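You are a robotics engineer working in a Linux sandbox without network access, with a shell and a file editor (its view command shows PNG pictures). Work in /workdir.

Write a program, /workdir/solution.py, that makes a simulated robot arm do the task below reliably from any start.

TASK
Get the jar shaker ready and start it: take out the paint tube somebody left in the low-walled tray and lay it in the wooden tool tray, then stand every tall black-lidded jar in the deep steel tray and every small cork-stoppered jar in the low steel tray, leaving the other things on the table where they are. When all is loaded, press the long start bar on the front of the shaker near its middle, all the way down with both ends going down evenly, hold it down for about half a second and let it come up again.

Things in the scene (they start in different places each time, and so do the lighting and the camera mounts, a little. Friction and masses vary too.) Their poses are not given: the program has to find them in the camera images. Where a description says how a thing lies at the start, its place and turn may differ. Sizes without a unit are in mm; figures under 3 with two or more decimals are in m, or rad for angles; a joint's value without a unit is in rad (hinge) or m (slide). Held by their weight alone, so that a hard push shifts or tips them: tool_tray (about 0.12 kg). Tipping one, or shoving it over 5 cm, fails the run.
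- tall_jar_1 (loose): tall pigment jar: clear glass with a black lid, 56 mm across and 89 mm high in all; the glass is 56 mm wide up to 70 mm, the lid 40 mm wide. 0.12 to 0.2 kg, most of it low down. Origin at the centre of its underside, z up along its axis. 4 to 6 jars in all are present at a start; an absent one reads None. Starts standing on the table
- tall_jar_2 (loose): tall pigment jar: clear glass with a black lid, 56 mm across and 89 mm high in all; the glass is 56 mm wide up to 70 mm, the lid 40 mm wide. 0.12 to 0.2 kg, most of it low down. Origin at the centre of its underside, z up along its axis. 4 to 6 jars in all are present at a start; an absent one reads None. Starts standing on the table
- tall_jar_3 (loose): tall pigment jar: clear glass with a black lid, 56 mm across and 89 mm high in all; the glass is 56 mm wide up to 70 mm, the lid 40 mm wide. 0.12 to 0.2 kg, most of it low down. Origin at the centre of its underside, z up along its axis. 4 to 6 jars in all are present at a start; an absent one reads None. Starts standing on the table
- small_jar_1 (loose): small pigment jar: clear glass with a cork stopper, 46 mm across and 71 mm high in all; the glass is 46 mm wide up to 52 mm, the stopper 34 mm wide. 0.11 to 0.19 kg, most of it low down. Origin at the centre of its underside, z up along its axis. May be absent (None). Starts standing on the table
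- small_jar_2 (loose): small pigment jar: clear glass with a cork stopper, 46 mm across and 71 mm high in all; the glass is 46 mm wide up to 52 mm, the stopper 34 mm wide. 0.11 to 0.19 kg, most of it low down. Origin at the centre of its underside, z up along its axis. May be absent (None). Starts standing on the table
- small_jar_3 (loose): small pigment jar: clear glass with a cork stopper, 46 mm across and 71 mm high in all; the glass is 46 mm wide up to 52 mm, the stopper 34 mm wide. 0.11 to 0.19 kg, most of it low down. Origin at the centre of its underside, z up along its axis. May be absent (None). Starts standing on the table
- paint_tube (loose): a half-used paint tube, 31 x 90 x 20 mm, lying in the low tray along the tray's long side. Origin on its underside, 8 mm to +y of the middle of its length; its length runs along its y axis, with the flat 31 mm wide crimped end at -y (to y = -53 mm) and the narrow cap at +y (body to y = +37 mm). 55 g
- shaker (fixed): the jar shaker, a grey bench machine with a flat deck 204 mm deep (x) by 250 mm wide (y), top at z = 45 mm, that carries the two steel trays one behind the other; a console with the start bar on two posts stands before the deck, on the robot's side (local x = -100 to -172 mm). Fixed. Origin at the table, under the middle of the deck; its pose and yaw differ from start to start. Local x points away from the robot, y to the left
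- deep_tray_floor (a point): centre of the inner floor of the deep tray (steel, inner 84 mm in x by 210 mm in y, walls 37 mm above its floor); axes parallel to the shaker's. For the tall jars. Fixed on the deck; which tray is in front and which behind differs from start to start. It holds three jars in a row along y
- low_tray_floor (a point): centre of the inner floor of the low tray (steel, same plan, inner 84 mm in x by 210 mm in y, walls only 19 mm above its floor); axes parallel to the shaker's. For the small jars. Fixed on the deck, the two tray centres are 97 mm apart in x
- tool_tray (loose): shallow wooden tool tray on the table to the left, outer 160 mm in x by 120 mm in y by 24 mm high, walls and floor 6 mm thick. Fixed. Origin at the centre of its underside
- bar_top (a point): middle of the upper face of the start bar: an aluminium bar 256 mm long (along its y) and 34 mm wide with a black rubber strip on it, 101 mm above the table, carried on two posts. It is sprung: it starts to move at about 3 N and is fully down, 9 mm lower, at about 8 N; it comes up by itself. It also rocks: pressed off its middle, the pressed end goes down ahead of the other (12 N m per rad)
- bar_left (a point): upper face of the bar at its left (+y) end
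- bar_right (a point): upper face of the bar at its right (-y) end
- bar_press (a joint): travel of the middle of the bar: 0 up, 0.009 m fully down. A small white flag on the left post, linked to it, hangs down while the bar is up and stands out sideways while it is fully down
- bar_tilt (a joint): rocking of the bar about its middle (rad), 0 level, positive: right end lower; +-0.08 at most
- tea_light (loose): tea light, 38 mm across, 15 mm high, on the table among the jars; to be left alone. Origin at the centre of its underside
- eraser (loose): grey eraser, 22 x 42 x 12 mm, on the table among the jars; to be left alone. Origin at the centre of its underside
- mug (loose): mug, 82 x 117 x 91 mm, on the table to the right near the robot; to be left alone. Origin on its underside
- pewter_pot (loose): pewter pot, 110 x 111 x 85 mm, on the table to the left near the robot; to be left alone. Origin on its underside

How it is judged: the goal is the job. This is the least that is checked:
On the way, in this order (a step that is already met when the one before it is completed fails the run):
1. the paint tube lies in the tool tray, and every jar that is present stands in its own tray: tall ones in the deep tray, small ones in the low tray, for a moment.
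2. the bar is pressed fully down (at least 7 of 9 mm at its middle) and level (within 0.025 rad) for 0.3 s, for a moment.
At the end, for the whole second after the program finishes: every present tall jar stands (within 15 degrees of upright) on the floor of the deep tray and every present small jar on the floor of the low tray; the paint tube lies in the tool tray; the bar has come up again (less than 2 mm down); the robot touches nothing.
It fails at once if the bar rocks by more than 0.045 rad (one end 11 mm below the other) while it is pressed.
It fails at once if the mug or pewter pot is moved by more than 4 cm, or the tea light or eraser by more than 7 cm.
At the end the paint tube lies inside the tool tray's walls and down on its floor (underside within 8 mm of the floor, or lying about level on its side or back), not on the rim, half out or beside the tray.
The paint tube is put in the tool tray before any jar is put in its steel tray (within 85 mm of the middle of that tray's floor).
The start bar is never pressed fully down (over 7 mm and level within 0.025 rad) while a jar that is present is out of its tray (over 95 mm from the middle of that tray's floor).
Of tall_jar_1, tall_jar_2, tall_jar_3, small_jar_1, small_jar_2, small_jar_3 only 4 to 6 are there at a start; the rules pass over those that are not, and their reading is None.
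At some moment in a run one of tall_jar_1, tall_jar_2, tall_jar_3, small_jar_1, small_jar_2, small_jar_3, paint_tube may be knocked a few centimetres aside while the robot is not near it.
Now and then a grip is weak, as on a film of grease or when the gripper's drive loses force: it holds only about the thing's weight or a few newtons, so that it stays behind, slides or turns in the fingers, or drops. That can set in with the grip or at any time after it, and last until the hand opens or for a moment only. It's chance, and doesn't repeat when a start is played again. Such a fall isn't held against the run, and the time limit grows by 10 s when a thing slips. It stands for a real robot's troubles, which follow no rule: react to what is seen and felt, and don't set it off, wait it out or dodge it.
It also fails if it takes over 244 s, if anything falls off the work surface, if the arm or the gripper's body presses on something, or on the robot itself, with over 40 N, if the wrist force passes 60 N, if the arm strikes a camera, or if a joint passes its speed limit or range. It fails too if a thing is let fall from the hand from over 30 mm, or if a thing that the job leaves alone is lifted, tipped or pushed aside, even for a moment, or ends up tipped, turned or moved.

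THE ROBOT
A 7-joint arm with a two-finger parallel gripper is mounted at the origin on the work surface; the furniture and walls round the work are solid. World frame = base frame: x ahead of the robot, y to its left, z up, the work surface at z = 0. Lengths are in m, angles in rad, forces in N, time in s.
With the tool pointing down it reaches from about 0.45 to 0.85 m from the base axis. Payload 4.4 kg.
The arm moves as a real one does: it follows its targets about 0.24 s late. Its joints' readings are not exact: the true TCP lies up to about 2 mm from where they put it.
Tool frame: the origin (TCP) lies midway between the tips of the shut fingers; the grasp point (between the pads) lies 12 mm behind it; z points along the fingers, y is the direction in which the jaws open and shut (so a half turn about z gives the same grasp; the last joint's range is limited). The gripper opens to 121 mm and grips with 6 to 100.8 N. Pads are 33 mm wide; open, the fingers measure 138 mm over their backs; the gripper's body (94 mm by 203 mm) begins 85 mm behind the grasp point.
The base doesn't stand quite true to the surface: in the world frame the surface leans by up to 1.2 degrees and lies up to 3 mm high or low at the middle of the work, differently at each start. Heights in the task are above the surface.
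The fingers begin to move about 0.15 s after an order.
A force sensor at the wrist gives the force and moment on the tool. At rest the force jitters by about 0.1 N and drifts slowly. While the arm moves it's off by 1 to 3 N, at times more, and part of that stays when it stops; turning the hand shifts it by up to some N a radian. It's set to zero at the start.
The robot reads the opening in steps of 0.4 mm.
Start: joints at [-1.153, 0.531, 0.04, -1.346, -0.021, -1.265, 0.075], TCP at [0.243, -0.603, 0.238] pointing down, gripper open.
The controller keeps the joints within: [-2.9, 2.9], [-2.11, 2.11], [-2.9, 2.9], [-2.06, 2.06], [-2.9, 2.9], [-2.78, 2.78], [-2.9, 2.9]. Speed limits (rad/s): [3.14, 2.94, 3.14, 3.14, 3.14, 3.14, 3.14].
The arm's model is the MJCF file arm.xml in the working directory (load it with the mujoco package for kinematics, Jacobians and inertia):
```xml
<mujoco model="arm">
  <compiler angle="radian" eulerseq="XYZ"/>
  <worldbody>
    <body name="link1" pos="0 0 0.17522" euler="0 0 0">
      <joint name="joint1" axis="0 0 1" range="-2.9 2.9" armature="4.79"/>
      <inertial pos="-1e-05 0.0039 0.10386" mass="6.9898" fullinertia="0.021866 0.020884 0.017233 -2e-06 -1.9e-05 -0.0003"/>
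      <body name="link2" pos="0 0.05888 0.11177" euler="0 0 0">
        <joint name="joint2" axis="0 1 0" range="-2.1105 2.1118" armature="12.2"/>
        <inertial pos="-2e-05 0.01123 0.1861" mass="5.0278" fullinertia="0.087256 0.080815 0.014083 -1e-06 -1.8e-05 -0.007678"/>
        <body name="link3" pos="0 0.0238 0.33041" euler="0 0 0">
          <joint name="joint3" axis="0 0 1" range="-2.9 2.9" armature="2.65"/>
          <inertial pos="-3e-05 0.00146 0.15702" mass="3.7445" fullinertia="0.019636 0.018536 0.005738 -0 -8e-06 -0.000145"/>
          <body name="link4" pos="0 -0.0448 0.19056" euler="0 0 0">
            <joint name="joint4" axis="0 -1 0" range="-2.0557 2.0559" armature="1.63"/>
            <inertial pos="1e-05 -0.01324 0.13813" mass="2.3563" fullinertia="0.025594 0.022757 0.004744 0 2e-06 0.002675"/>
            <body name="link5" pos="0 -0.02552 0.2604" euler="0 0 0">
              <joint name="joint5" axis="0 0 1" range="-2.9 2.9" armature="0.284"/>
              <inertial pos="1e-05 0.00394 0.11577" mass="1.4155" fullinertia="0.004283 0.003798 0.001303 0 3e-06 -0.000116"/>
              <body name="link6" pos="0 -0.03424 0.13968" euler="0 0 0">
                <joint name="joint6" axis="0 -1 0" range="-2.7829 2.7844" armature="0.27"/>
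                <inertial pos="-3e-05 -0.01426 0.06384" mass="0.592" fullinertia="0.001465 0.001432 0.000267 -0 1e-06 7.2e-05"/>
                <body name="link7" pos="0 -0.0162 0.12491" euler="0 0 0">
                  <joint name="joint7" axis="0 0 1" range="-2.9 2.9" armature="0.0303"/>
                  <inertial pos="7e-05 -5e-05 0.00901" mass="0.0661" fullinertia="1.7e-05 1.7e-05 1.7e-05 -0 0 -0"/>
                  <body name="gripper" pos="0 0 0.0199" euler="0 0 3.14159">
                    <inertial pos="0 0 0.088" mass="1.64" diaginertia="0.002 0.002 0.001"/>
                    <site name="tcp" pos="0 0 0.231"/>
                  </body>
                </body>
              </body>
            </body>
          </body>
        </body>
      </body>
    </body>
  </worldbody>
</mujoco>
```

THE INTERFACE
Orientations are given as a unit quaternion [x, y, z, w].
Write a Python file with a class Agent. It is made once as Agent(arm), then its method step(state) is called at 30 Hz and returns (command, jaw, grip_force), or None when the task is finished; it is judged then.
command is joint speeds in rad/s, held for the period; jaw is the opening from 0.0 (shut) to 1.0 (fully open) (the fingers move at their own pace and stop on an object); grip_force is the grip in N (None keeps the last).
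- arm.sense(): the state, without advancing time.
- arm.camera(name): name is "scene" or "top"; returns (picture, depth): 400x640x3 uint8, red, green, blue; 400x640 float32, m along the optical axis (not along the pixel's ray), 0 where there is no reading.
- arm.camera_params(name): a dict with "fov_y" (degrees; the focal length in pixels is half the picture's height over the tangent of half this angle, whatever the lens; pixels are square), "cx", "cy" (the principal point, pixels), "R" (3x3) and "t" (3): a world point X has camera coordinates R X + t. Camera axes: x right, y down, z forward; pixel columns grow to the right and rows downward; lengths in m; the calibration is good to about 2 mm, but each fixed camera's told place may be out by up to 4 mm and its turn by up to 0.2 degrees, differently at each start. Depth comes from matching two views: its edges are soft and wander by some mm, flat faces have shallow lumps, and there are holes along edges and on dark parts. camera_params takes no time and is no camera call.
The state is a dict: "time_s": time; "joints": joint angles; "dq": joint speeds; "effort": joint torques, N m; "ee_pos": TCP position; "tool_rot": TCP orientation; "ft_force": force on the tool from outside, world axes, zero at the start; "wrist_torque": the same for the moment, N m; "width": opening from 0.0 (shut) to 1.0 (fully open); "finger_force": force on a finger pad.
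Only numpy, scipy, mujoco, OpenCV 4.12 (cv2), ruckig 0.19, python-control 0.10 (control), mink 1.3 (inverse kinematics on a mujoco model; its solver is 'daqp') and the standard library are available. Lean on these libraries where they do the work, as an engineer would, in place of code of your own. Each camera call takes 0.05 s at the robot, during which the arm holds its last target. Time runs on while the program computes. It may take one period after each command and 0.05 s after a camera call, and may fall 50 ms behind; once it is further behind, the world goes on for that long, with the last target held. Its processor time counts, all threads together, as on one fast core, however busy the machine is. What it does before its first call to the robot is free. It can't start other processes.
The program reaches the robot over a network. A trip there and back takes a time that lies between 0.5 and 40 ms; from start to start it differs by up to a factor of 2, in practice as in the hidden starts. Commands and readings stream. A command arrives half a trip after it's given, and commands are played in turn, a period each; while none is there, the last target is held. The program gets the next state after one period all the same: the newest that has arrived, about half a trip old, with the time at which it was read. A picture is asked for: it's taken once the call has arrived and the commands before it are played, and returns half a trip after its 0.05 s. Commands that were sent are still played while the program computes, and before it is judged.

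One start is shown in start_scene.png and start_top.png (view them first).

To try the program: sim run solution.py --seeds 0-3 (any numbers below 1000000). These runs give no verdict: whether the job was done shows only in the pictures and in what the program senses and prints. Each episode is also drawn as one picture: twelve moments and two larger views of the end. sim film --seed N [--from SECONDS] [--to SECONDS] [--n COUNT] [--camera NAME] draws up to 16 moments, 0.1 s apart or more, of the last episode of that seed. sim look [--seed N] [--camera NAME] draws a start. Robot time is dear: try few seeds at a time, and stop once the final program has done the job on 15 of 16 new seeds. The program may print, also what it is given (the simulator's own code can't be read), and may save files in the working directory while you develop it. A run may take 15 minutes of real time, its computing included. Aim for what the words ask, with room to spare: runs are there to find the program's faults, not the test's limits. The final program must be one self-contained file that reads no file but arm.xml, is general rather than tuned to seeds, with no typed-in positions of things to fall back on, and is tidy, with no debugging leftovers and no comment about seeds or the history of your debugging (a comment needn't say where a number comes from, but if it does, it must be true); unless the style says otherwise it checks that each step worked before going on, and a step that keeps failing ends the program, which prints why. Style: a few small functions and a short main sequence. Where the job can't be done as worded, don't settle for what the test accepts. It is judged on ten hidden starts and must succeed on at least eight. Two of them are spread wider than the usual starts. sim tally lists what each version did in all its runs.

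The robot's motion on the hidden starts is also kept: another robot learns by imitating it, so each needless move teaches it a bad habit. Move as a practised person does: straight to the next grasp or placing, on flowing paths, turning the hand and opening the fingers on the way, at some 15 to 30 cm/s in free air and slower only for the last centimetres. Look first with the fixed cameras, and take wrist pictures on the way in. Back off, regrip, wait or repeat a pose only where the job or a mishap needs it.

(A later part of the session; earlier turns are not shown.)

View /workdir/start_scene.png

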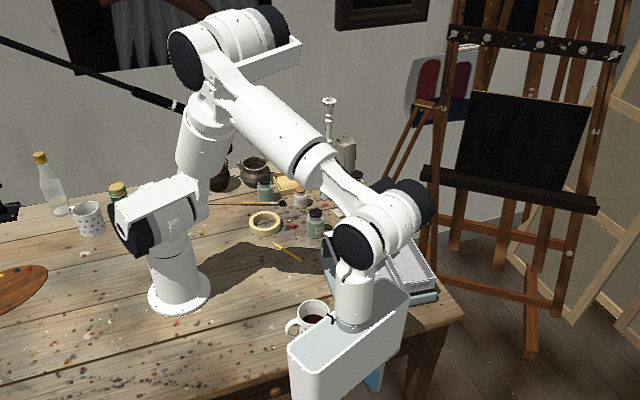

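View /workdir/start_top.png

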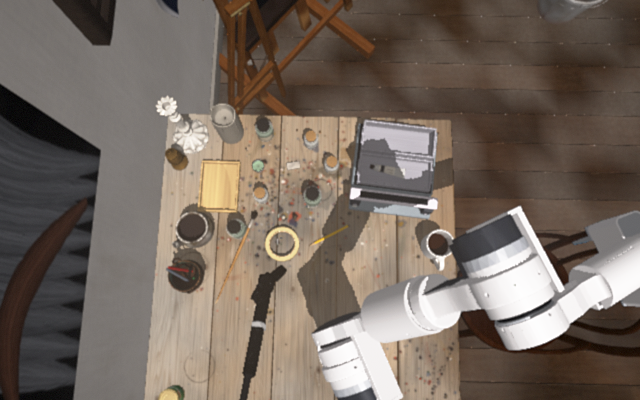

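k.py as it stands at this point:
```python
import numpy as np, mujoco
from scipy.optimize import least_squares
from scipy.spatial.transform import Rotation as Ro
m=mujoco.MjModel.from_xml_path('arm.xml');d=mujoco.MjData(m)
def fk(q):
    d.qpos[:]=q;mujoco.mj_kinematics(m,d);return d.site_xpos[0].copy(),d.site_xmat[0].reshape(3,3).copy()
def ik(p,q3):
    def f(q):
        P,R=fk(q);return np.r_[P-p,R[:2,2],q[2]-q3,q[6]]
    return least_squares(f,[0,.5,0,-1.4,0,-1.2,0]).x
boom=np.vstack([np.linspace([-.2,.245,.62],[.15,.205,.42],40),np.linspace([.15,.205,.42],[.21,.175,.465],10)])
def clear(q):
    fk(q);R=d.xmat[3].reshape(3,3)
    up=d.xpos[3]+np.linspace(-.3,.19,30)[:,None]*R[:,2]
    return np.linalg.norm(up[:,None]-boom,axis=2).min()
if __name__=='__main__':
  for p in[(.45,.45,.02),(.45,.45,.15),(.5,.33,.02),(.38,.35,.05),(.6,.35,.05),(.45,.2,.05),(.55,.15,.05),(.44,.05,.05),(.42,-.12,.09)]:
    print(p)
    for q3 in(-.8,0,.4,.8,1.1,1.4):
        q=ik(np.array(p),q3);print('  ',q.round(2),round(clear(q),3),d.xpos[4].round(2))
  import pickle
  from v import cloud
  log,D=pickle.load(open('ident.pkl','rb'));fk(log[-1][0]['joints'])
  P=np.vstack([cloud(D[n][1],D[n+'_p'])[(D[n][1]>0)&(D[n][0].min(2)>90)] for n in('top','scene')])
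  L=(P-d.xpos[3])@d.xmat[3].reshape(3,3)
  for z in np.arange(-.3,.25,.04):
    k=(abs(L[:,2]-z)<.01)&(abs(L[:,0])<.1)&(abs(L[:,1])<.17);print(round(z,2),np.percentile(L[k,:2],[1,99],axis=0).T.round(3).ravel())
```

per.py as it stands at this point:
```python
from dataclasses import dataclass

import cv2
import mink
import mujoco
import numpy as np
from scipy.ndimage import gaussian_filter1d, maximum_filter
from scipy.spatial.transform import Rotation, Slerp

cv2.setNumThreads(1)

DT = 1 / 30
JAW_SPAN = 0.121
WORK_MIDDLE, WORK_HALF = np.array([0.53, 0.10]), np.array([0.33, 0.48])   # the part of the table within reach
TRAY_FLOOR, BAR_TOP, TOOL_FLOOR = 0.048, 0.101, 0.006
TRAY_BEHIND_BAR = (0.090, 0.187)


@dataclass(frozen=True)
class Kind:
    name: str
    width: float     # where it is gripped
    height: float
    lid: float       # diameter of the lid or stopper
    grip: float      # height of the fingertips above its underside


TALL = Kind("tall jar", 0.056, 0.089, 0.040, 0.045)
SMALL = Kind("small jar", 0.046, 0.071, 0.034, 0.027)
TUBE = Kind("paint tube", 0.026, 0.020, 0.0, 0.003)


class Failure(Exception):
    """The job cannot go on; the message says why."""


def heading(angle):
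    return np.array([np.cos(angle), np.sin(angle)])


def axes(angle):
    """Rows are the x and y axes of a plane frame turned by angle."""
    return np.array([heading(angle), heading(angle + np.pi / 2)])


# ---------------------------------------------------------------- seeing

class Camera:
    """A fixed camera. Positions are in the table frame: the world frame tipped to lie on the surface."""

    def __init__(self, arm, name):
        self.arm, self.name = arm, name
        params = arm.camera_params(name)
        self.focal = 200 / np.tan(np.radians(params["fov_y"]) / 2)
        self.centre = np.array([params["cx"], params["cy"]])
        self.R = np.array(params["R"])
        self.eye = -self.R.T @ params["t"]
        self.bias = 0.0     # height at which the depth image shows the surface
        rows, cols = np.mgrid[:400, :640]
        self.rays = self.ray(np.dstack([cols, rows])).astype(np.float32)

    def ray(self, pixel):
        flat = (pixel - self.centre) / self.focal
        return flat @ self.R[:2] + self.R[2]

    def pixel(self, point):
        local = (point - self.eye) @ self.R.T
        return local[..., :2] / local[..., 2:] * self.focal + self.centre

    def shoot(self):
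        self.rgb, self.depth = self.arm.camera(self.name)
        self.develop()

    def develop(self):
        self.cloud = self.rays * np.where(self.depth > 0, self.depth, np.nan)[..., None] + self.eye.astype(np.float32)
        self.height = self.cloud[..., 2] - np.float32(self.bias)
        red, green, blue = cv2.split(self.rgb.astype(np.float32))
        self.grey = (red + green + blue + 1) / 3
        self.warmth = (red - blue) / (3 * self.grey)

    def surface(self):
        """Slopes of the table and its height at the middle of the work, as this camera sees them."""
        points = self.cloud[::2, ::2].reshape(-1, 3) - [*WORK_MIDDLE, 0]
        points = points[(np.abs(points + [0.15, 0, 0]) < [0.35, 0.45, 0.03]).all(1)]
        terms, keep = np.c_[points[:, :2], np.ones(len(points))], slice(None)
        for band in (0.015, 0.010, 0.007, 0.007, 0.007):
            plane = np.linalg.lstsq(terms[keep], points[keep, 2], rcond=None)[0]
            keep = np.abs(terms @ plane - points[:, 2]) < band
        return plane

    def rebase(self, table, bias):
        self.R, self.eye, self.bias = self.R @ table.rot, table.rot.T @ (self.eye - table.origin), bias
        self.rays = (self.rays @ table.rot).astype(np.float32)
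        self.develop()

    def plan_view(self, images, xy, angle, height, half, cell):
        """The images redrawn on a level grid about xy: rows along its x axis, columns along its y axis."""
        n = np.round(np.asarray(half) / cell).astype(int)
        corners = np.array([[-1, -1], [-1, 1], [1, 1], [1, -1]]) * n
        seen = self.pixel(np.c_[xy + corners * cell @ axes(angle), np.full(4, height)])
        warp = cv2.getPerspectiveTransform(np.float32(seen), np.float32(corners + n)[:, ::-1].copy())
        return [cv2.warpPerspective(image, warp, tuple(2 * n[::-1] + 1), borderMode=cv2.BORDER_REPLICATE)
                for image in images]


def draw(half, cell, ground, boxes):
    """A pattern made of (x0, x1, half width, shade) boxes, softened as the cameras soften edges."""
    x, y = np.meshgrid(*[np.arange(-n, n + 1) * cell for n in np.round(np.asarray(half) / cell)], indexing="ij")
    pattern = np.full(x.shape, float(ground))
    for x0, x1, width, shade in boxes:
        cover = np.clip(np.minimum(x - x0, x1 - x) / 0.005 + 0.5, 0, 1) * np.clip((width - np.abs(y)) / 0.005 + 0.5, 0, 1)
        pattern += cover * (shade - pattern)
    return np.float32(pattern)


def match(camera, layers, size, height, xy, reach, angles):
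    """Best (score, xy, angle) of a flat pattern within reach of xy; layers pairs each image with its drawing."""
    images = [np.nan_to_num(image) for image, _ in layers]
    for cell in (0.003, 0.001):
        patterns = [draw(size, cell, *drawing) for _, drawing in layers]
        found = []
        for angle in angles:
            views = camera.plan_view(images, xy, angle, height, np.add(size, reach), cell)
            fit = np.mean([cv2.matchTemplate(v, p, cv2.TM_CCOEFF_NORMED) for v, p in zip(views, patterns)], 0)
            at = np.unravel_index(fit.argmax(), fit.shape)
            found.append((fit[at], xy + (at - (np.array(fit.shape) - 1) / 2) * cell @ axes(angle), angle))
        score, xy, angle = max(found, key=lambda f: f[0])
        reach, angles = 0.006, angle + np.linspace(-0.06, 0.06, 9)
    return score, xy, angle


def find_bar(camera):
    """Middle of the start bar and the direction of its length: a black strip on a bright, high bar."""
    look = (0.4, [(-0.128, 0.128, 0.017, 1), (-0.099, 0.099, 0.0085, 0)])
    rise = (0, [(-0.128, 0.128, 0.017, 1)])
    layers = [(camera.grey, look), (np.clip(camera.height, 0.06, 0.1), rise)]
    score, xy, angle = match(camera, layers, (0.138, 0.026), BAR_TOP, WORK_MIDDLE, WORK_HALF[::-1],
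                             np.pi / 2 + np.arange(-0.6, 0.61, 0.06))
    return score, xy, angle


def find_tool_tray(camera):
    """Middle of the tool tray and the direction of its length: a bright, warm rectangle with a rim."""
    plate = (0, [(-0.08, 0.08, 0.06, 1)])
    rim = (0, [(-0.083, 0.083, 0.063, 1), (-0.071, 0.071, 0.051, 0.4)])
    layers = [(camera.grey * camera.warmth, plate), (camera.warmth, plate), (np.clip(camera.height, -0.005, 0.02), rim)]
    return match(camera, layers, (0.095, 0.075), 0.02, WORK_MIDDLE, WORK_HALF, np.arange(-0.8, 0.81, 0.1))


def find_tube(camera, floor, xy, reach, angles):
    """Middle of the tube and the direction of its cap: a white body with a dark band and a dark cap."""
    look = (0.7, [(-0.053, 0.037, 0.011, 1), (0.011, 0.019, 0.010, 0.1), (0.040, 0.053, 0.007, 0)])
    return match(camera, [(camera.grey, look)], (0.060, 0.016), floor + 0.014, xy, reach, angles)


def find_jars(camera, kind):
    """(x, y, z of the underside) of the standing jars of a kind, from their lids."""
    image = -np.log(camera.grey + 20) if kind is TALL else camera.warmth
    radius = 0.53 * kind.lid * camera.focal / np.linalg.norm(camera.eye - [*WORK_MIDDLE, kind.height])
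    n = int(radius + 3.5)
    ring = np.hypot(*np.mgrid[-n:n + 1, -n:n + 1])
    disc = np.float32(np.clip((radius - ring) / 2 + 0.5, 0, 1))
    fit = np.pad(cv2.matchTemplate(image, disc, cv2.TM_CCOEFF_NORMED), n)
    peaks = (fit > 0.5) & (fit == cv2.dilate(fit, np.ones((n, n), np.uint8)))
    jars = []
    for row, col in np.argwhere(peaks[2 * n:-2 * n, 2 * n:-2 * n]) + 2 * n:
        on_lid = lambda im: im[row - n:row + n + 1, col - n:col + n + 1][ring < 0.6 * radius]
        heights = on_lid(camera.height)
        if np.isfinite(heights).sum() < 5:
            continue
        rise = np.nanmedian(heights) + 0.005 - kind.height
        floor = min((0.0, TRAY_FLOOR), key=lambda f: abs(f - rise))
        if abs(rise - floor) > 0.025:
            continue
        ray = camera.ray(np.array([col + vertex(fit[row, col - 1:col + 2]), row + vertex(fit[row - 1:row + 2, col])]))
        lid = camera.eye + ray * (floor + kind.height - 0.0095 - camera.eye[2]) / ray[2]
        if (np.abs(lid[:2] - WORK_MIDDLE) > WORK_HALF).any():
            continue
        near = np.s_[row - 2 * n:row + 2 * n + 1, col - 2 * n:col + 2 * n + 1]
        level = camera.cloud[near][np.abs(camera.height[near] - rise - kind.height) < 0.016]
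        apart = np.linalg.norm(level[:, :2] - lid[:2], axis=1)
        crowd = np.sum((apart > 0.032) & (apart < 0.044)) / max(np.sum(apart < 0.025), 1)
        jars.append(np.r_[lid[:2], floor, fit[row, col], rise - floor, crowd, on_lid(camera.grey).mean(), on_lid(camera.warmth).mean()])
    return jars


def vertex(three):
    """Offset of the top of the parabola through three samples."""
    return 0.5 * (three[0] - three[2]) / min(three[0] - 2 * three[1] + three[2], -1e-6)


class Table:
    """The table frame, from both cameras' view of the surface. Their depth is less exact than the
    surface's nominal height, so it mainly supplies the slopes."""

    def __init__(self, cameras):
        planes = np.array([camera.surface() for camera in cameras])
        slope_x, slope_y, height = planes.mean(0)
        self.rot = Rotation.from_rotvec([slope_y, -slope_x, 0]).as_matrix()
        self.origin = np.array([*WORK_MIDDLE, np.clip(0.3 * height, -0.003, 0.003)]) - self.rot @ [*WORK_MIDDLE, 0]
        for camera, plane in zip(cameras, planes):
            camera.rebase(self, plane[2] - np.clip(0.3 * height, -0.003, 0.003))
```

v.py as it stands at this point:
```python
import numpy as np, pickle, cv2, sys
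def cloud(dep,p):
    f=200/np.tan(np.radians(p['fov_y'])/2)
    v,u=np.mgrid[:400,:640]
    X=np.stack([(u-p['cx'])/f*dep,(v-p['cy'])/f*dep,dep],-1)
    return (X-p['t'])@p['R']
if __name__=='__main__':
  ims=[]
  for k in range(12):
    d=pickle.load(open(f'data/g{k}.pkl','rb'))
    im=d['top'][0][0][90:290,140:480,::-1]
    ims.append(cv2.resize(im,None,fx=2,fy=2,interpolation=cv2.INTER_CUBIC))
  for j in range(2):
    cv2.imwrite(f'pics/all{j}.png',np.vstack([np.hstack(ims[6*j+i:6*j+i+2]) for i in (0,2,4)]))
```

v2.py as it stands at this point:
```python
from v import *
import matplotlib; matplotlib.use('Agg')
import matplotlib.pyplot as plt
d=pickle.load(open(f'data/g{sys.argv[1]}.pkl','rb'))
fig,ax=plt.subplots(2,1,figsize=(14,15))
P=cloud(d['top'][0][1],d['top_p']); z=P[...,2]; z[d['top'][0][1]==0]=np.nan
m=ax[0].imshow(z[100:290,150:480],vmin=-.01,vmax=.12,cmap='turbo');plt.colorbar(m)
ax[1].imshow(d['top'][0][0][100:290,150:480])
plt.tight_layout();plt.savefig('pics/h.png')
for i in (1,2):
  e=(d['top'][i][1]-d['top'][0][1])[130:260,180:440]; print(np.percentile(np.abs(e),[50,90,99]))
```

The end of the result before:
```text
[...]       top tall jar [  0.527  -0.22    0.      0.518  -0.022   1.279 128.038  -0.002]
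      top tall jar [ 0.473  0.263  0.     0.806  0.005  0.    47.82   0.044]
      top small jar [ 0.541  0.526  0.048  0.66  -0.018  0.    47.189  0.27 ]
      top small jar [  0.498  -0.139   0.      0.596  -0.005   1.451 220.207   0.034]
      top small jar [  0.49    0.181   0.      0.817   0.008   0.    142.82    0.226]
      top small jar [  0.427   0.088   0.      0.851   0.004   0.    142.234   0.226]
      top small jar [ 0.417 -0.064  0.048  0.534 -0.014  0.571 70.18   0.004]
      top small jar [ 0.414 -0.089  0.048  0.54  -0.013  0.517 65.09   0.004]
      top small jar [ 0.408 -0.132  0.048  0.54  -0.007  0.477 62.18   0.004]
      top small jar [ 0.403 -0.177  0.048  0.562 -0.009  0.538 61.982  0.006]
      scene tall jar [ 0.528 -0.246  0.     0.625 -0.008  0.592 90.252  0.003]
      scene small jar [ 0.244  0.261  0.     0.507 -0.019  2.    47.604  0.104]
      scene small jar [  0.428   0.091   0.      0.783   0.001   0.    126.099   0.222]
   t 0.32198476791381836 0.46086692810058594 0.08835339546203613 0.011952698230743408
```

```bash
cd /workdir; python - <<'E'
s=open('per.py').read()
s=s.replace("from scipy.ndimage import gaussian_filter1d, maximum_filter\nfrom scipy.spatial.transform import Rotation, Slerp","from scipy.spatial import cKDTree\nfrom scipy.spatial.transform import Rotation")
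s=s.replace("""        reach, angles = 0.006, angle + np.linspace(-0.06, 0.06, 9)
""","""        layers, reach, angles = layers[:1], 0.006, angle + np.linspace(-0.06, 0.06, 13)
""")
s=s.replace("""    return match(camera, [(camera.grey, look)], (0.060""","""    rise = (0, [(-0.035, 0.04, 0.012, 1)])
    layers = [(camera.grey, look), (np.clip(camera.height - floor, 0, 0.02), rise)]
    return match(camera, layers, (0.060""")
a=s.index("def find_jars");b=s.index("def vertex")
s=s[:a]+'''def find_jars(camera, kind, least_fit):
    """(x, y, z of the underside) of the standing jars of a kind, from their lids."""
    radius = 0.53 * kind.lid * camera.focal / np.linalg.norm(camera.eye - [*WORK_MIDDLE, kind.height])
    n = int(radius + 3.5)
    disc = np.float32(np.clip((radius - np.hypot(*np.mgrid[-n:n + 1, -n:n + 1])) / 2 + 0.5, 0, 1))
    grey, warmth = cv2.blur(camera.grey, (5, 5)), cv2.blur(camera.warmth, (5, 5))
    if kind is TALL:
        image, right_colour = -np.log(camera.grey + 20), (grey < 90) & (warmth < 0.12)
    else:
        image, right_colour = camera.warmth, (grey > 85) & (warmth > 0.14)
    fit = np.pad(cv2.matchTemplate(image, disc, cv2.TM_CCOEFF_NORMED), n)
    peaks = right_colour & (fit > least_fit) & (fit == cv2.dilate(fit, np.ones((n, n), np.uint8)))
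    jars = []
    for row, col in np.argwhere(peaks):
        heights = camera.height[row - 2:row + 3, col - 2:col + 3]
        if np.isnan(heights).all():
            continue
        underside = np.nanmedian(heights) + 0.003 - kind.height
        floor = 0.0 if underside < TRAY_FLOOR / 2 else TRAY_FLOOR
        ray = camera.ray(np.array([col + vertex(fit[row, col - 1:col + 2]), row + vertex(fit[row - 1:row + 2, col])]))
        lid = camera.eye + ray * (floor + kind.height - 0.0095 - camera.eye[2]) / ray[2]
        if abs(underside - floor) < 0.022 and (np.abs(lid[:2] - WORK_MIDDLE) < WORK_HALF).all():
            jars.append(np.r_[lid[:2], floor])
    return jars


'''+s[b:]
open('per.py','w').write(s)
E
cat > mot.py <<'E'


# ---------------------------------------------------------------- moving
# A pose is (x, y, z, yaw, pitch, roll) of the fingertips in the table frame; zero pitch and roll point straight down.

CRUISE, ACCELERATION, TURN_RATE, CREEP = 0.27, 0.8, 1.5, 0.02


def orientation(pose):
    return Rotation.from_euler("ZYX", np.asarray(pose)[..., 3:] + [0, 0, np.pi]).as_matrix()


class Robot:
    """The arm and gripper. Its generator methods yield one command per control period."""

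    def __init__(self):
        model = mujoco.MjModel.from_xml_path("arm.xml")
        model.jnt_range[:] += [0.04, -0.04]
        self.config = mink.Configuration(model)
        self.tool_task = mink.FrameTask("tcp", "site", position_cost=1.0, orientation_cost=0.3)
        self.elbow_task = mink.PostureTask(model, cost=[0, 0, 0.003, 0, 0, 0, 0])
        self.limits = [mink.ConfigurationLimit(model, gain=0.3)]
        self.state, self.jaw, self.grip = None, JAW_SPAN, 30.0

    def begin(self, table):
        self.table = table
        self.config.update(self.state["joints"])
        turn = Rotation.from_matrix(table.rot.T) * Rotation.from_quat(self.state["tool_rot"])
        self.pose = np.r_[self.tip, (turn * Rotation.from_rotvec([np.pi, 0, 0])).as_euler("ZYX")]

    @property
    def tip(self):
        return self.table.rot.T @ (self.state["ee_pos"] - self.table.origin)

    @property
    def width(self):
        return self.state["width"] * JAW_SPAN

    @property
    def push(self):
        return self.state["ft_force"][2]

    def command(self, pose):
        """The joint speeds that take the arm's target to pose within one period."""
        self.pose, before = np.array(pose), self.config.q
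        turn = mink.SO3.from_matrix(self.table.rot @ orientation(pose))
        self.tool_task.set_target(mink.SE3.from_rotation_and_translation(turn, self.table.rot @ pose[:3] + self.table.origin))
        # On the left the forearm does the swinging, which keeps the upper arm off the lamp boom there.
        swivel = np.interp(pose[1], [0.08, 0.45], [0.0, 1.1])
        self.elbow_task.set_target(before + np.eye(7)[2] * np.clip(0.25 * (swivel - before[2]), -0.02, 0.02))
        for _ in range(2):
            speeds = mink.solve_ik(self.config, [self.tool_task, self.elbow_task], DT, "daqp", 1e-7, limits=self.limits)
            self.config.integrate_inplace(speeds, DT)
        speeds = (self.config.q - before) / DT
        speeds /= max(1.0, np.abs(speeds).max() / 2.4)
        self.config.update(before + speeds * DT)
        return speeds, self.jaw / JAW_SPAN, self.grip

    def hold(self, seconds, until=lambda: False):
        for _ in range(round(seconds / DT)):
            if until():
                return
            yield self.command(self.pose)

    def follow(self, poses, until=lambda: False):
        """Play poses in turn; True if until() cut that short."""
        for pose in poses:
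            if until():
                return True
            yield self.command(pose)
        return False

    def settle(self):
        yield from self.hold(1.0, lambda: np.linalg.norm(self.tip - self.pose[:3]) < 0.002)

    def touch(self, depth, force):
        """Creep down by at most depth and stop where the hand meets something; True if it did."""
        poses = self.pose - np.outer(np.arange(1, depth / (CREEP * DT) + 1) * CREEP * DT, np.eye(6)[2])
        felt = [self.push]

        def met():
            felt.append(self.push)
            return felt[-1] - np.median(felt[-12:]) > force
        touched = yield from self.follow([*poses, *poses[-1:].repeat(9, 0)], met)
        if touched:
            yield self.command(np.r_[self.pose[:2], self.tip[2] + 0.001, self.pose[3:]])
        return touched

    def close(self, grip):
        self.jaw, self.grip = 0.0, grip
        yield from self.hold(0.25)
        widths = []

        def stopped():
            widths.append(self.width)
            return len(widths) > 3 and widths[-4] - widths[-1] < 0.0006
        yield from self.hold(1.5, stopped)

    def open(self, jaw):
        self.jaw = jaw
        yield from self.hold(1.0, lambda: self.width > jaw - 0.006)


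def arch(start, goal, lowest):
    """A path straight up from start, over in one arc and straight down to goal, never below lowest(xy)."""
    t = np.linspace(0, 1, 61)[:, None]
    over = start + (goal - start) * (3 * t ** 2 - 2 * t ** 3)
    floor = lowest(over[:, :2])
    span = np.linalg.norm(goal[:2] - start[:2])
    ends = [max(end[2], floor[np.linalg.norm(over[:, :2] - end[:2], axis=1) < 0.05].max()) for end in (start, goal)]
    over[:, 2] = ends[0] + (ends[1] - ends[0]) * (3 * t ** 2 - 2 * t ** 3)[:, 0]
    bulge = (4 * t * (1 - t))[:, 0]
    least = min(0.035, 0.3 * span) if start[2] < ends[0] + 0.05 else 0.0
    over[:, 2] += bulge * max(least, np.max((floor - over[:, 2])[1:-1] / bulge[1:-1]))
    return np.vstack([np.linspace(start, over[0], 20), over, np.linspace(over[-1], goal, 20)])


def timed(path, last_speed=0.0):
    """The path as one pose per period: cruising in free air, slower in bends and for the last centimetres."""
    steps = np.diff(path, axis=0)
    steps = np.hypot(np.linalg.norm(steps[:, :3], axis=1), np.linalg.norm(steps[:, 3:], axis=1) * CRUISE / TURN_RATE)
    along = np.r_[0, np.cumsum(steps + 1e-9)]
    s, ds = np.linspace(0, along[-1], int(along[-1] / 0.003) + 5, retstep=True)
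    path = np.array([np.interp(s, along, column) for column in path.T]).T
    bend = np.linalg.norm(np.gradient(np.gradient(path[:, :3], ds, axis=0), ds, axis=0), axis=1)
    speed = np.minimum(np.sqrt(1.5 * ACCELERATION / (bend + 1e-6)), np.minimum(CRUISE, 0.04 + 2.5 * (s[-1] - s)))
    speed[0], speed[-1] = 0.0, last_speed
    speed = np.sqrt(np.min(speed ** 2 + 2 * ACCELERATION * np.abs(s[:, None] - s), axis=1))
    clock = np.r_[0, np.cumsum(2 * ds / (speed[1:] + speed[:-1]))]
    ticks = np.linspace(0, clock[-1], int(clock[-1] / DT) + 2)[1:]
    return np.array([np.interp(ticks, clock, column) for column in path.T]).T
E
cat > job.py <<'E'


# ---------------------------------------------------------------- the job

@dataclass(eq=False)
class Jar:
    kind: Kind
    at: np.ndarray
    loaded: bool = False


class Job:
    def __init__(self, arm):
        self.robot = Robot()
        self.top, self.side = Camera(arm, "top"), Camera(arm, "scene")

    def survey(self):
        top = self.top
        top.shoot()
        self.side.shoot()
        self.robot.begin(Table([top, self.side]))
        score, self.bar, along = find_bar(top)
        self.yaw = along - np.pi / 2
        score, self.tool_tray, self.tool_yaw = find_tool_tray(top)
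        trays = [self.bar + heading(self.yaw) * behind for behind in TRAY_BEHIND_BAR]
        tubes = [find_tube(top, TRAY_FLOOR, xy, (0.06, 0.025), along + np.arange(-0.5, 0.51, 0.1)) for xy in trays]
        low = int(tubes[1][0] > tubes[0][0])
        self.tray = {SMALL: trays[low], TALL: trays[1 - low]}
        self.tube = tubes[low]
        self.jars = [Jar(kind, at) for kind in (TALL, SMALL) for at in find_jars(top, kind, 0.65)]
        steady = cv2.morphologyEx(top.depth, cv2.MORPH_GRADIENT, np.ones((3, 3))) < 0.05
        points = np.dstack([top.cloud[..., :2], top.height])[steady & (top.height > 0.012) & (top.height < 0.3)]
        points = points[(np.abs(points[:, :2] - WORK_MIDDLE) < WORK_HALF + 0.08).all(1)]
        for jar in self.jars:
            points = points[np.linalg.norm(points[:, :2] - jar.at[:2], axis=1) > jar.kind.width / 2 + 0.018]
        self.fixtures = points[np.unique(np.round(points / 0.008), axis=0, return_index=True)[1]]

    def obstacles(self, but=None):
        rim = heading(np.linspace(0, 2 * np.pi, 16, endpoint=False)).T
        return np.vstack([self.fixtures] + [jar.at + np.c_[rim * jar.kind.width / 2, np.full(16, jar.kind.height)]
                                            for jar in self.jars if jar is not but])

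    def route(self, goal, hang=0.0, but=None, last_speed=0.0):
        points = self.obstacles(but)
        tree = cKDTree(points[:, :2])

        def lowest(xys):
            tops = [[points[near, 2].max(initial=0.0) for near in tree.query_ball_point(xys, r)] for r in (0.055, 0.11)]
            return np.maximum(np.add(tops[0], hang + 0.022), np.subtract(tops[1], 0.075))
        return timed(arch(self.robot.pose, np.array(goal), lowest), last_speed)

    def best_pose(self, poses, jaw, but=None, bias=0.0):
        poses = np.array(poses)
        turns = orientation(poses)
        points = self.obstacles(but)
        points = points[(np.linalg.norm(points[:, :2] - poses[0, :2], axis=1) < 0.17) & (points[:, 2] > poses[0, 2] - 0.005)]
        local = np.float32(points - poses[:, None, :3]) @ np.float32(turns)
        cost = bias + 0.1 * np.abs(poses[:, 3] - self.robot.pose[3]) + 1.5 * np.abs(poses[:, 4:]).sum(1)
        for half, end in (((0.0165, jaw / 2 + 0.012), 0.0), ((0.047, 0.1015), -0.097)):
            out = np.dstack([np.abs(local[..., :2]) - half, local[..., 2] - end])
            gap = (np.linalg.norm(np.maximum(out, 0), axis=2) + np.minimum(out.max(2), 0)).min(1, initial=1.0)
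            cost += (np.maximum(0.025 - gap, 0) / 0.015) ** 2
        wrist = np.linalg.norm(poses[:, :3] - 0.376 * turns[:, :, 2] - [0, 0, 0.287], axis=1)
        cost += 60 * (np.maximum(0.5 - wrist, 0) + np.maximum(wrist - 0.88, 0))
        cost += 100 * (np.abs(poses[:, 3] - np.arctan2(poses[:, 1], poses[:, 0]) - 0.2) > 2.05)
        return poses[cost.argmin()]

    def move_tube(self):
        robot = self.robot
        _, xy, angle = self.tube
        xy = xy + 0.003 * heading(angle)
        robot.jaw = 0.048
        grasp = self.best_pose([[*xy, TRAY_FLOOR + 0.012, angle + k * np.pi, 0, 0] for k in (-2, -1, 0, 1)], robot.jaw)
        yield from robot.follow(self.route(grasp, last_speed=CREEP))
        self.side.shoot()
        touched = yield from robot.touch(0.022, 2.5)
        print("tube", touched, robot.tip)
        yield from robot.close(20.0)
        print("width", robot.width)
        spots = [(self.tool_tray + np.array([dx, dy]) @ axes(self.tool_yaw), np.hypot(dx, dy))
                 for dx in (-0.008, 0, 0.008) for dy in (-0.014, 0, 0.014)]
        poses = [([*xy, TOOL_FLOOR, self.tool_yaw, 0, roll], 20 * off) for xy, off in spots for roll in (0, 0.12, 0.24)]
        place = self.best_pose([p for p, _ in poses], 0.04, bias=np.array([b for _, b in poses]))
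        yield from robot.follow(self.route(place + np.eye(6)[2] * 0.014, 0.015, last_speed=CREEP))
        touched = yield from robot.touch(0.024, 2.5)
        print("tube placed", touched, robot.tip, place)
        yield from robot.open(0.042)

    def load(self, jar):
        robot, kind = self.robot, jar.kind
        jaw = kind.width + 0.028
        yaws = np.arange(-3, 3, 0.15)
        poses = np.array([[*jar.at[:2], jar.at[2] + kind.grip, yaw, pitch, 0] for yaw in yaws for pitch in (0, 0.1, -0.1, 0.2, -0.2)])
        grasp = self.best_pose(poses, jaw, jar, 0.1 * np.abs(np.abs(poses[:, 3] - self.yaw) - np.pi / 2))
        path = self.route(grasp)
        start = robot.tip
        look = np.flatnonzero(path[:, 2] > jar.at[2] + kind.height + 0.02)[-1]
        yield from robot.follow(path[:look], lambda: robot.tip[2] > start[2] + 0.05)
        robot.jaw = jaw
        done = np.flatnonzero((path == robot.pose).all(1))[0] + 1
        yield from robot.follow(path[done:look])
        self.side.shoot()
        print(kind.name, jar.at, grasp, [j for j in find_jars(self.side, kind, 0.5)])
        yield from robot.follow(path[look:])
        yield from robot.settle()
        yield from robot.close(35.0)
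        print("width", robot.width)
        n = sum(j.kind is kind for j in self.jars)
        slot = {1: [0], 2: [-0.042, 0.042], 3: [-0.066, 0, 0.066]}[n][sum(j.kind is kind and j.loaded for j in self.jars)]
        xy = self.tray[kind] + slot * heading(self.yaw + np.pi / 2)
        place = self.best_pose([[*xy, TRAY_FLOOR + kind.grip + 0.008, self.yaw + side * np.pi / 2, *grasp[4:]] for side in (-1, 1)], kind.width, jar)
        yield from robot.follow(self.route(place, kind.grip, jar, CREEP))
        touched = yield from robot.touch(0.02, 3.0)
        print("placed", touched, robot.tip, place)
        yield from robot.open(kind.width + 0.012)
        jar.at, jar.loaded = np.r_[xy, TRAY_FLOOR], True

    def press(self):
        robot = self.robot
        pose = self.best_pose([[*self.bar, BAR_TOP + 0.008, self.yaw + side * np.pi / 2, 0, roll]
                               for side in (-1, 1) for roll in np.arange(-0.24, 0.25, 0.04)], 0)
        path = self.route(pose, last_speed=CREEP)
        start = robot.tip
        yield from robot.follow(path, lambda: robot.tip[2] > start[2] + 0.055)
        self.side.shoot()
        robot.jaw = 0.0
        yield from robot.follow(path[np.flatnonzero((path == robot.pose).all(1))[0] + 1:])
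        print("press", pose)
        zero = robot.push
        for _ in range(150):
            if robot.push - zero > 12:
                break
            yield robot.command(robot.pose - np.eye(6)[2] * 0.008 * DT)
        yield from robot.hold(0.7)
        yield from robot.follow(timed(np.linspace(robot.pose, robot.pose + np.eye(6)[2] * 0.06, 5)))
        yield from robot.settle()

    def run(self):
        self.survey()
        yield from self.move_tube()
        while todo := [jar for jar in self.jars if not jar.loaded]:
            yield from self.load(min(todo, key=lambda jar: np.linalg.norm(jar.at[:2] - self.tray[jar.kind])))
        yield from self.press()


class Agent:
    def __init__(self, arm):
        self.job = Job(arm)
        self.steps = self.job.run()

    def step(self, state):
        self.job.robot.state = state
        try:
            return next(self.steps, None)
        except Failure as why:
            print("Stopped:", why)
            return None
E
cat > harness.py <<'E'


import pickle, os, traceback, time, zlib
np.set_printoptions(precision=4, suppress=True, linewidth=200)
_Agent = Agent
class _Arm:
    def __init__(s, arm, ag): s.a=arm; s.ag=ag
    def camera(s, n):
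        r=s.a.camera(n); s.ag.pics.append((s.ag.t,n,r)); return r
    def camera_params(s, n): return s.a.camera_params(n)
    def sense(s): return s.a.sense()
_print=print
def print(*a): _print("%.1f"%_T[0],*a)
_T=[0]
class Agent(_Agent):
    def __init__(s, arm):
        s.pics=[]; s.log=[]; s.t=0; s.raw=arm
        super().__init__(_Arm(arm,s))
    def step(s, st):
        _T[0]=s.t=st['time_s']; t0=time.process_time()
        try: r=super().step(st)
        except Exception: _print(traceback.format_exc()); r=None
        rb=s.job.robot
        if r is not None: s.log.append(dict(st,cmd=r[0],jaw=r[1],pose=rb.pose.copy(),tip=rb.tip,cpu=time.process_time()-t0))
        if r is None:
            P={n:s.raw.camera_params(n) for n in('top','scene')}
            s.pics.append((s.t,'scene',s.raw.camera('scene')))
            name='runs/%06x.pkl'%(zlib.crc32(np.array(P['top']['t']).tobytes())&0xffffff)
            pickle.dump((s.log,s.pics,P),open(name,'wb')); _print('LOG',name)
        return r
E
mkdir -p runs; cat per.py mot.py job.py > solution.py; cat solution.py harness.py > dev.py
cat > offline.py <<'E'
import pickle,sys,numpy as np,time,mujoco
import solution as S
from k import fk,clear
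np.set_printoptions(precision=3,suppress=True,linewidth=160)
from scipy.spatial.transform import Rotation as Ro
class A:
    def __init__(s,d):s.d=d
    def camera(s,n):return s.d[n][0]
    def camera_params(s,n):return s.d[n+'_p']
for k in map(int,sys.argv[1:]):
    d=pickle.load(open(f'data/g{k}.pkl','rb'));ag=S.Agent(A(d));st=dict(d['st']);q=st['joints'].copy();L=[]
    while True:
        t0=time.time();r=ag.step(st);dt=time.time()-t0
        if r is None:break
        q=q+r[0]/30;p,R=fk(q);st=dict(st,joints=q,ee_pos=p,width=r[1]);rb=ag.job.robot
        L.append(np.r_[q,r[0],np.linalg.norm(rb.tip*0+rb.table.rot.T@(p-rb.table.origin)-rb.pose[:3]),clear(q),dt,rb.pose])
    L=np.array(L);print('##',k,len(L)/30,abs(L[:,:14]).max(0),'err',L[:,14].max(),'boom',L[:,15].min(),np.sort(L[:,16])[-4:],np.median(L[:,16]))
import matplotlib; matplotlib.use('Agg')
import matplotlib.pyplot as plt
fig,ax=plt.subplots(3,1,figsize=(16,12));ax[0].plot(L[:,7:14]);ax[1].plot(-L[:,18],L[:,19],'.');ax[1].set_aspect('equal');ax[2].plot(L[:,:7]);plt.tight_layout();plt.savefig('pics/h.png',dpi=90)
E
python offline.py 1 2 3 4 5 6 7 8 9 10 11 0 | grep -E "##|placed True|tube pl|press|Error"
```

View /workdir/pics/h.png

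```text
tube placed False [ 0.408  0.465 -0.004] [ 0.408  0.465  0.006 -0.05   0.     0.   ]
press [ 0.426 -0.13   0.109  1.701  0.     0.04 ]
## 1 62.333333333333336 [1.146 0.829 1.1   2.016 0.881 1.276 1.974 0.837 0.504 0.889 0.542 0.732 0.653 1.535] err 6.731344267511389e-06 boom 0.060087811141095585 [0.024 0.025 0.048 0.903] 0.00046694278717041016
tube placed False [ 0.389  0.408 -0.004] [0.389 0.408 0.006 0.03  0.    0.   ]
press [ 0.416 -0.175  0.109  1.591  0.     0.04 ]
## 2 48.4 [1.146 0.761 0.949 2.016 0.722 1.277 2.061 0.511 0.471 0.775 0.431 0.872 0.63  1.385] err 1.3459165210522418e-05 boom 0.07994577074651522 [0.018 0.023 0.03  0.906] 0.0004634857177734375
tube placed False [ 0.404  0.422 -0.004] [ 0.404  0.422  0.006 -0.02   0.     0.   ]
press [ 0.425 -0.147  0.109 -1.681  0.    -0.04 ]
## 3 46.53333333333333 [1.146 0.762 1.013 2.016 0.769 1.278 2.097 0.488 0.443 0.6   0.635 0.706 0.588 0.666] err 3.269585676580591e-06 boom 0.07891937606943882 [0.018 0.018 0.02  0.838] 0.00046324729919433594
tube placed False [ 0.434  0.402 -0.004] [ 0.434  0.402  0.006 -0.05   0.     0.   ]
press [ 0.436 -0.132  0.109  1.451  0.     0.24 ]
## 4 45.4 [1.146 0.745 0.957 2.016 0.802 1.276 1.639 0.852 0.455 0.76  0.503 0.817 0.661 1.216] err 1.4593612539565612e-05 boom 0.07853509309370876 [0.023 0.026 0.027 0.899] 0.0004904270172119141
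tube placed False [ 0.45   0.389 -0.004] [0.45  0.389 0.006 0.03  0.    0.   ]
press [ 0.435 -0.12   0.109  1.511  0.     0.04 ]
## 5 62.266666666666666 [1.146 0.744 0.919 2.016 0.774 1.277 1.797 0.679 0.465 0.6   0.607 0.692 0.667 1.198] err 2.4049152461360925e-05 boom 0.0770875087082799 [0.024 0.024 0.026 0.857] 0.0004546642303466797
tube placed False [ 0.401  0.454 -0.004] [0.401 0.454 0.006 0.06  0.    0.12 ]
press [ 0.43  -0.157  0.109 -1.601  0.    -0.04 ]
## 6 67.73333333333333 [1.146 0.756 1.084 2.016 1.004 1.278 1.883 0.818 0.439 0.841 0.487 0.841 0.595 1.49 ] err 1.6155207831200583e-05 boom 0.08344199333276942 [0.025 0.026 0.042 0.844] 0.00045943260192871094
tube placed False [ 0.51   0.348 -0.004] [0.51  0.348 0.006 0.02  0.    0.   ]
press [ 0.434 -0.112  0.109  1.501  0.     0.04 ]
## 7 52.5 [1.146 0.759 0.797 2.016 0.701 1.277 1.841 0.969 0.427 0.796 0.484 0.647 0.616 1.268] err 1.090269929890486e-05 boom 0.08096318764280455 [0.025 0.026 0.036 0.841] 0.0004749298095703125
tube placed False [ 0.461  0.42  -0.004] [0.461 0.42  0.006 0.02  0.    0.   ]
press [ 0.421 -0.128  0.109  1.651  0.     0.08 ]
## 8 53.9 [1.146 0.807 1.011 2.016 0.851 1.276 1.882 0.51  0.437 0.6   0.469 0.747 0.641 1.273] err 8.896102282456123e-06 boom 0.07156043323042058 [0.022 0.025 0.029 0.836] 0.0004572868347167969
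tube placed False [ 0.42   0.488 -0.004] [ 0.42   0.488  0.006 -0.04   0.     0.   ]
press [ 0.444 -0.174  0.109 -1.491  0.     0.   ]
## 9 53.833333333333336 [1.146 0.873 1.1   2.016 0.906 1.278 2.294 0.667 0.461 0.6   0.597 0.733 0.568 0.713] err 4.6231312649777546e-05 boom 0.04803914355885249 [0.022 0.026 0.031 0.832] 0.00046753883361816406
tube placed False [ 0.519  0.382 -0.004] [ 0.519  0.382  0.006 -0.06   0.     0.   ]
press [ 0.442 -0.155  0.109  1.471  0.     0.   ]
## 10 55.666666666666664 [1.146 0.798 0.897 2.016 0.747 1.277 1.828 0.869 0.47  0.916 0.703 0.653 0.641 1.224] err 6.051299386701977e-06 boom 0.06850288042075195 [0.018 0.022 0.027 0.843] 0.00046455860137939453
tube placed False [ 0.39   0.449 -0.004] [0.39  0.449 0.006 0.05  0.    0.   ]
press [ 0.411 -0.131  0.109  1.441  0.     0.08 ]
## 11 47.233333333333334 [1.146 0.802 1.098 2.016 0.921 1.275 1.79  0.548 0.582 0.6   0.631 0.864 0.646 1.235] err 2.4589847470051948e-06 boom 0.06439671729816662 [0.019 0.023 0.027 0.873] 0.000476837158203125
tube placed False [ 0.477  0.425 -0.004] [ 0.477  0.425  0.006 -0.03   0.     0.   ]
press [ 0.435 -0.147  0.109  1.431  0.     0.   ]
## 0 46.666666666666664 [1.146 0.813 1.026 2.016 0.847 1.277 1.821 0.507 0.552 0.6   0.57  0.678 0.665 1.291] err 2.1762558682505932e-06 boom 0.07360816099503058 [0.019 0.025 0.028 0.854] 0.00047469139099121094
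```

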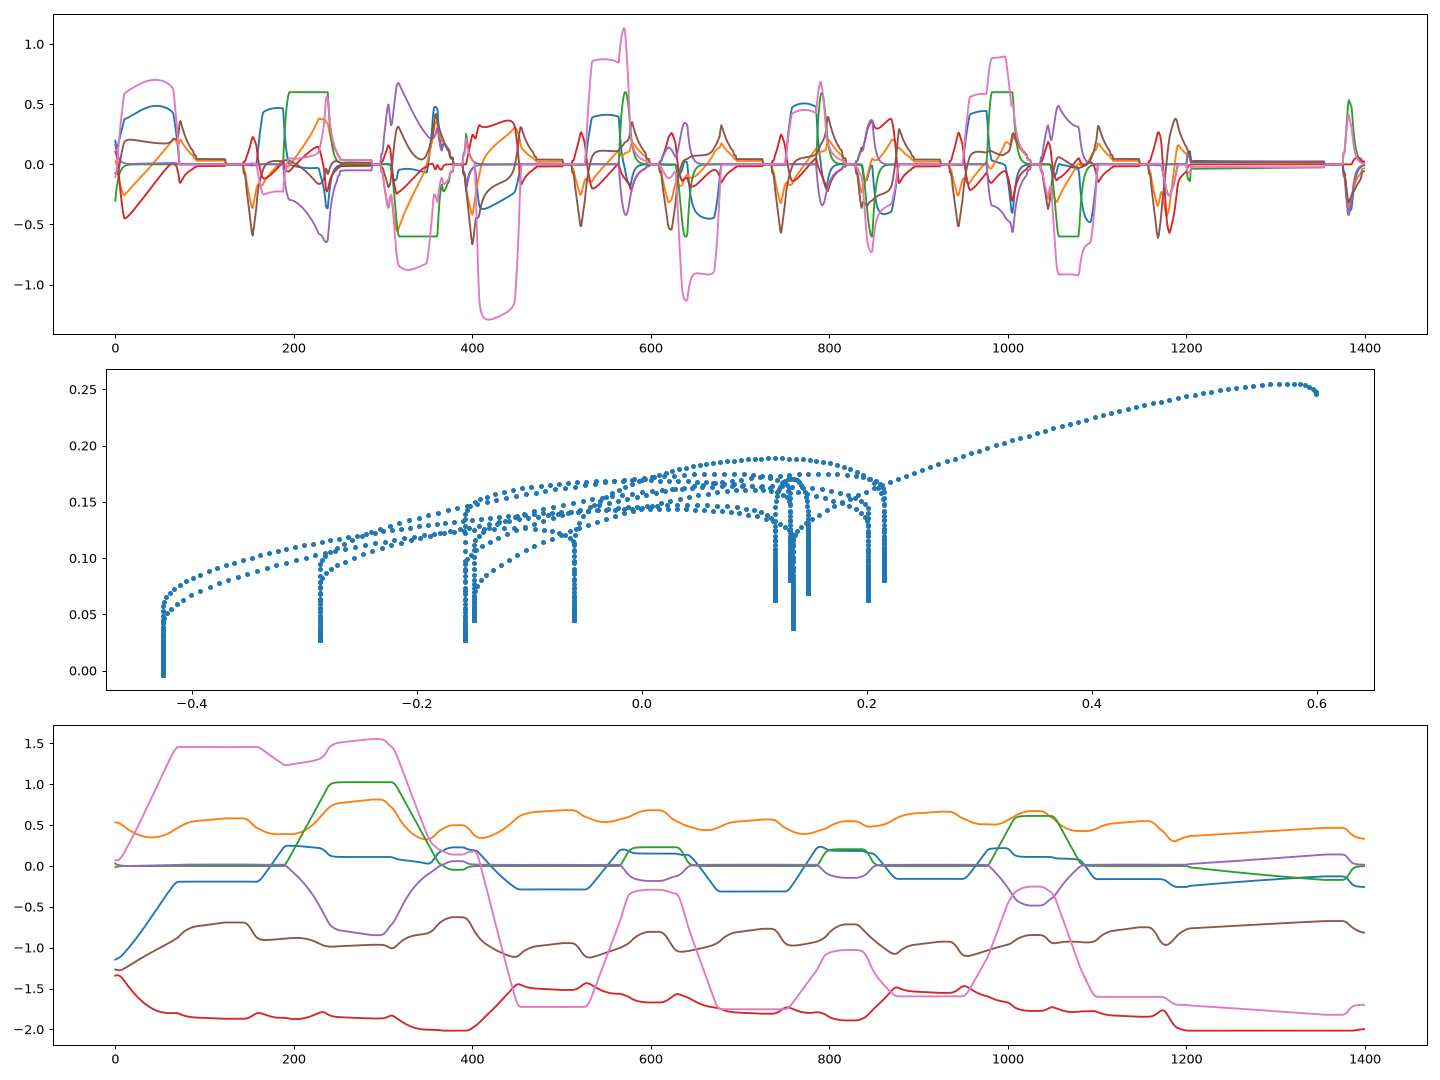

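```bash
cd /workdir; python - <<'E'
s=open('mot.py').read()
s=s.replace("(x, y, z, yaw, pitch, roll) of the fingertips in the table frame; zero pitch and roll point straight down.","(x, y, z, yaw, pitch, roll, swivel): the fingertips in the table frame, pointing straight down at zero\n# pitch and roll, and the angle of joint 3, which swings the elbow aside.")
s=s.replace("[..., 3:] + [0","[..., 3:6] + [0").replace('.as_euler("ZYX")]','.as_euler("ZYX"), self.state["joints"][2]]')
a=s.index("        # On the left");b=s.index("        for _ in range(2)")
s=s[:a]+"        self.elbow_task.set_target(np.full(7, pose[6]))\n"+s[b:]
s=s.replace("np.eye(6)[2]","UP").replace("\n\n\ndef orientation","\nUP = np.eye(7)[2]\n\n\ndef orientation")
s=s.replace("    over = start + (goal - start) * (3 * t ** 2 - 2 * t ** 3)","    share = t ** 3 * (10 - 15 * t + 6 * t ** 2)\n    over = start + (goal - start) * share").replace("(3 * t ** 2 - 2 * t ** 3)[:, 0]","share[:, 0]")
open('mot.py','w').write(s)
s=open('job.py').read()
s=s.replace("np.eye(6)[2]","UP").replace("*grasp[4:]","*grasp[4:6]")
s=s.replace("        return poses[cost.argmin()]","""        best = cost.argmin()
        # On the left the forearm does the swinging, which keeps the upper arm off the lamp boom there.
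        swivel = np.interp(poses[best, 1], [0.1, 0.4, 0.48], [0.0, 1.05, 1.45])
        return np.r_[poses[best], min(swivel, (wrist[best] - 0.51) / 0.09)]""")
open('job.py','w').write(s)
E
cat > mk.sh <<'E'
cat per.py mot.py job.py > solution.py; cat solution.py harness.py > dev.py
E
sh mk.sh; python offline.py 1 8 9 11| grep -E "##|Error"; sim run dev.py --seeds 0-1
cat > pl.py <<'E'
import pickle,sys,numpy as np
import matplotlib; matplotlib.use('Agg')
import matplotlib.pyplot as plt
log,pics,P=pickle.load(open(sys.argv[1],'rb'));G=lambda k:np.array([s[k] for s in log]);t=G('time_s')
a,b=(map(float,sys.argv[2:4]) if len(sys.argv)>2 else (0,1e3));m=(t>=a)&(t<=b)
fig,ax=plt.subplots(4,1,figsize=(20,13),sharex=True)
ax[0].plot(t[m],G('tip')[m,2],t[m],G('pose')[m,2]);ax[1].plot(t[m],G('ft_force')[m]);ax[2].plot(t[m],G('width')[m]*121,t[m],G('jaw')[m]*121,t[m],G('finger_force')[m])
ax[3].plot(t[m],np.linalg.norm(np.gradient(G('tip'),axis=0)/np.maximum(np.gradient(t),.01)[:,None],axis=1)[m])
for x in ax:x.grid()
plt.tight_layout();plt.savefig('pics/h.png',dpi=90)
E
```

```text
## 1 63.46666666666667 [1.153 0.932 1.295 2.016 1.002 1.288 1.974 0.616 0.675 0.712 0.485 0.856 0.656 1.463] err 2.1795641839779076e-06 boom 0.07478064470668604 [0.039 0.044 0.076 1.271] 0.0007096529006958008
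## 8 54.43333333333333 [1.153 0.866 1.151 2.016 0.941 1.288 1.882 0.526 0.523 0.625 0.488 0.601 0.633 1.24 ] err 8.993117713697046e-06 boom 0.08201225625765303 [0.033 0.034 0.036 1.079] 0.0005214214324951172
## 9 54.7 [1.153 1.086 1.45  2.016 1.123 1.348 2.326 0.794 0.798 0.921 0.612 0.775 0.603 0.639] err 2.6083541030651128e-05 boom 0.08005292784850543 [0.041 0.046 0.056 1.016] 0.0009508132934570312
## 11 48.03333333333333 [1.153 0.774 1.029 2.016 0.879 1.287 1.79  0.631 0.519 1.064 0.597 0.845 0.639 1.148] err 2.6167764474713844e-05 boom 0.06520068381193155 [0.042 0.044 0.052 1.451] 0.0009253025054931641
seed 0: ran (45.85 s, 0.51 s of it while the program computed)
  peaks (forces smoothed over 0.04 s; joint_speed as a share of its limit): {'wrist_N': 41.14, 'joint_speed': 0.38}
  printed:
    4.5 tube True [ 0.5231 -0.135   0.051 ]
    5.0 width 0.024461740422721267
    9.6 tube placed True [0.4765 0.4115 0.0066] [ 0.4761  0.4114  0.006  -0.04    0.      0.      1.1068]
    12.0 tall jar [0.476  0.0598 0.    ] [ 0.476   0.0598  0.045   0.15    0.      0.     -0.1318] [array([0.4766, 0.0715, 0.    ])]
    13.6 width 0.05448296730515191
    16.9 placed True [ 0.6144 -0.2155  0.096 ] [ 0.614  -0.2151  0.101   1.4308  0.      0.      0.    ]
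    19.3 small jar [0.6153 0.1573 0.    ] [0.6153 0.1573 0.027  0.6    0.     0.     0.2006] [array([0.5683, 0.3031, 0.    ]), array([0.6162, 0.1739, 0.    ])]
    20.9 width 0.04447589167767503
    24.5 placed True [ 0.5185 -0.2021  0.0783] [ 0.518  -0.2015  0.083   1.4308  0.      0.      0.    ]
    26.7 tall jar [0.5317 0.1494 0.    ] [0.5317 0.1494 0.045  1.5    0.     0.     0.1728] [array([0.53 , 0.157, 0.   ]), array([ 0.6181, -0.2135,  0.048 ])]
    28.3 width 0.05337107001321003
    31.1 placed True [ 0.6262 -0.1322  0.096 ] [ 0.6257 -0.1319  0.101   1.4308  0.      0.      0.    ]
    33.7 small jar [0.5657 0.2863 0.    ] [0.5657 0.2863 0.027  1.2    0.     0.     0.652 ] [array([0.568 , 0.3024, 0.    ]), array([ 0.5235, -0.1997,  0.048 ])]
    35.3 width 0.043734626816380455
    38.7 placed True [ 0.5302 -0.1187  0.078 ] [ 0.5297 -0.1184  0.083   1.4308  0.      0.      0.    ]
    40.6 press [ 0.4347 -0.1474  0.109   1.4308  0.      0.12    0.    ]
    LOG runs/e4902e.pkl
seed 1: stopped at 50.58 s: the force at the wrist passed 60 N (50.58 s, 0.6 s of it while the program computed)
  peaks (forces smoothed over 0.04 s; joint_speed as a share of its limit): {'wrist_N': 69.2, 'joint_speed': 0.44}
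  printed:
    4.9 tube True [ 0.6117 -0.1141  0.0492]
    5.3 width 0.024091107992073976
    10.4 tube placed True [0.4095 0.4797 0.004 ] [ 0.4092  0.4795  0.006  -0.05    0.      0.      1.4159]
    13.2 small jar [0.439  0.0622 0.    ] [ 0.439   0.0622  0.027   1.05    0.2     0.     -0.0601] [array([0.6176, 0.1453, 0.    ]), array([0.4428, 0.0655, 0.    ])]
    14.8 width 0.04447589167767503
    18.1 placed True [ 0.6206 -0.1719  0.0777] [ 0.6198 -0.1713  0.083   1.7008  0.2     0.      0.    ]
    20.2 small jar [0.614  0.1434 0.    ] [0.614  0.1434 0.027  1.65   0.     0.     0.1518] [array([0.5085, 0.3556, 0.    ]), array([ 0.6257, -0.1707,  0.048 ])]
    21.8 width 0.04447589167767503
    24.6 placed True [ 0.6119 -0.1061  0.0784] [ 0.6112 -0.1059  0.083   1.7008  0.      0.      0.    ]
    26.7 tall jar [0.48   0.1844 0.    ] [0.48   0.1844 0.045  1.65   0.     0.     0.2375] [array([0.5567, 0.2592, 0.    ]), array([0.4182, 0.2503, 0.    ]), array([0.486 , 0.1833, 0.    ])]
    28.3 width 0.053741702443857335
    31.5 placed True [ 0.5243 -0.1843  0.0968] [ 0.5236 -0.1839  0.101   1.7008  0.      0.      0.    ]
    34.1 tall jar [0.5478 0.2541 0.    ] [0.5478 0.2541 0.045  1.65   0.     0.     0.5395] [array([0.5576, 0.2608, 0.    ]), array([0.4175, 0.2546, 0.    ]), array([ 0.531 , -0.1843,  0.048 ])]
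    35.6 width 0.05448296730515191
    39.1 placed True [ 0.5158 -0.1187  0.0968] [ 0.515  -0.1185  0.101   1.7008  0.      0.      0.    ]
    41.5 tall jar [0.4122 0.2514 0.    ] [ 0.4122  0.2514  0.045   1.65    0.      0.     -0.0988] [array([0.4181, 0.2545, 0.    ]), array([ 0.5215, -0.1192,  0.048 ]), array([ 0.531 , -0.1846,  0.048 ])]
    43.0 width 0.05448296730515191
    47.0 placed False [ 0.5069 -0.0532  0.0816] [ 0.5065 -0.053   0.101   1.7008  0.      0.      0.    ]
    50.0 small jar [0.5046 0.3514 0.    ] [0.5046 0.3514 0.027  0.9    0.     0.     0.88  ] [array([0.4711, 0.4074, 0.    ]), array([ 0.6188, -0.1066,  0.048 ]), array([ 0.6265, -0.1703,  0.048 ])]
seed 0 drawn, picture: /workdir/pics/film_15_0.png
seed 1 drawn, picture: /workdir/pics/film_15_1.png
2 run
```

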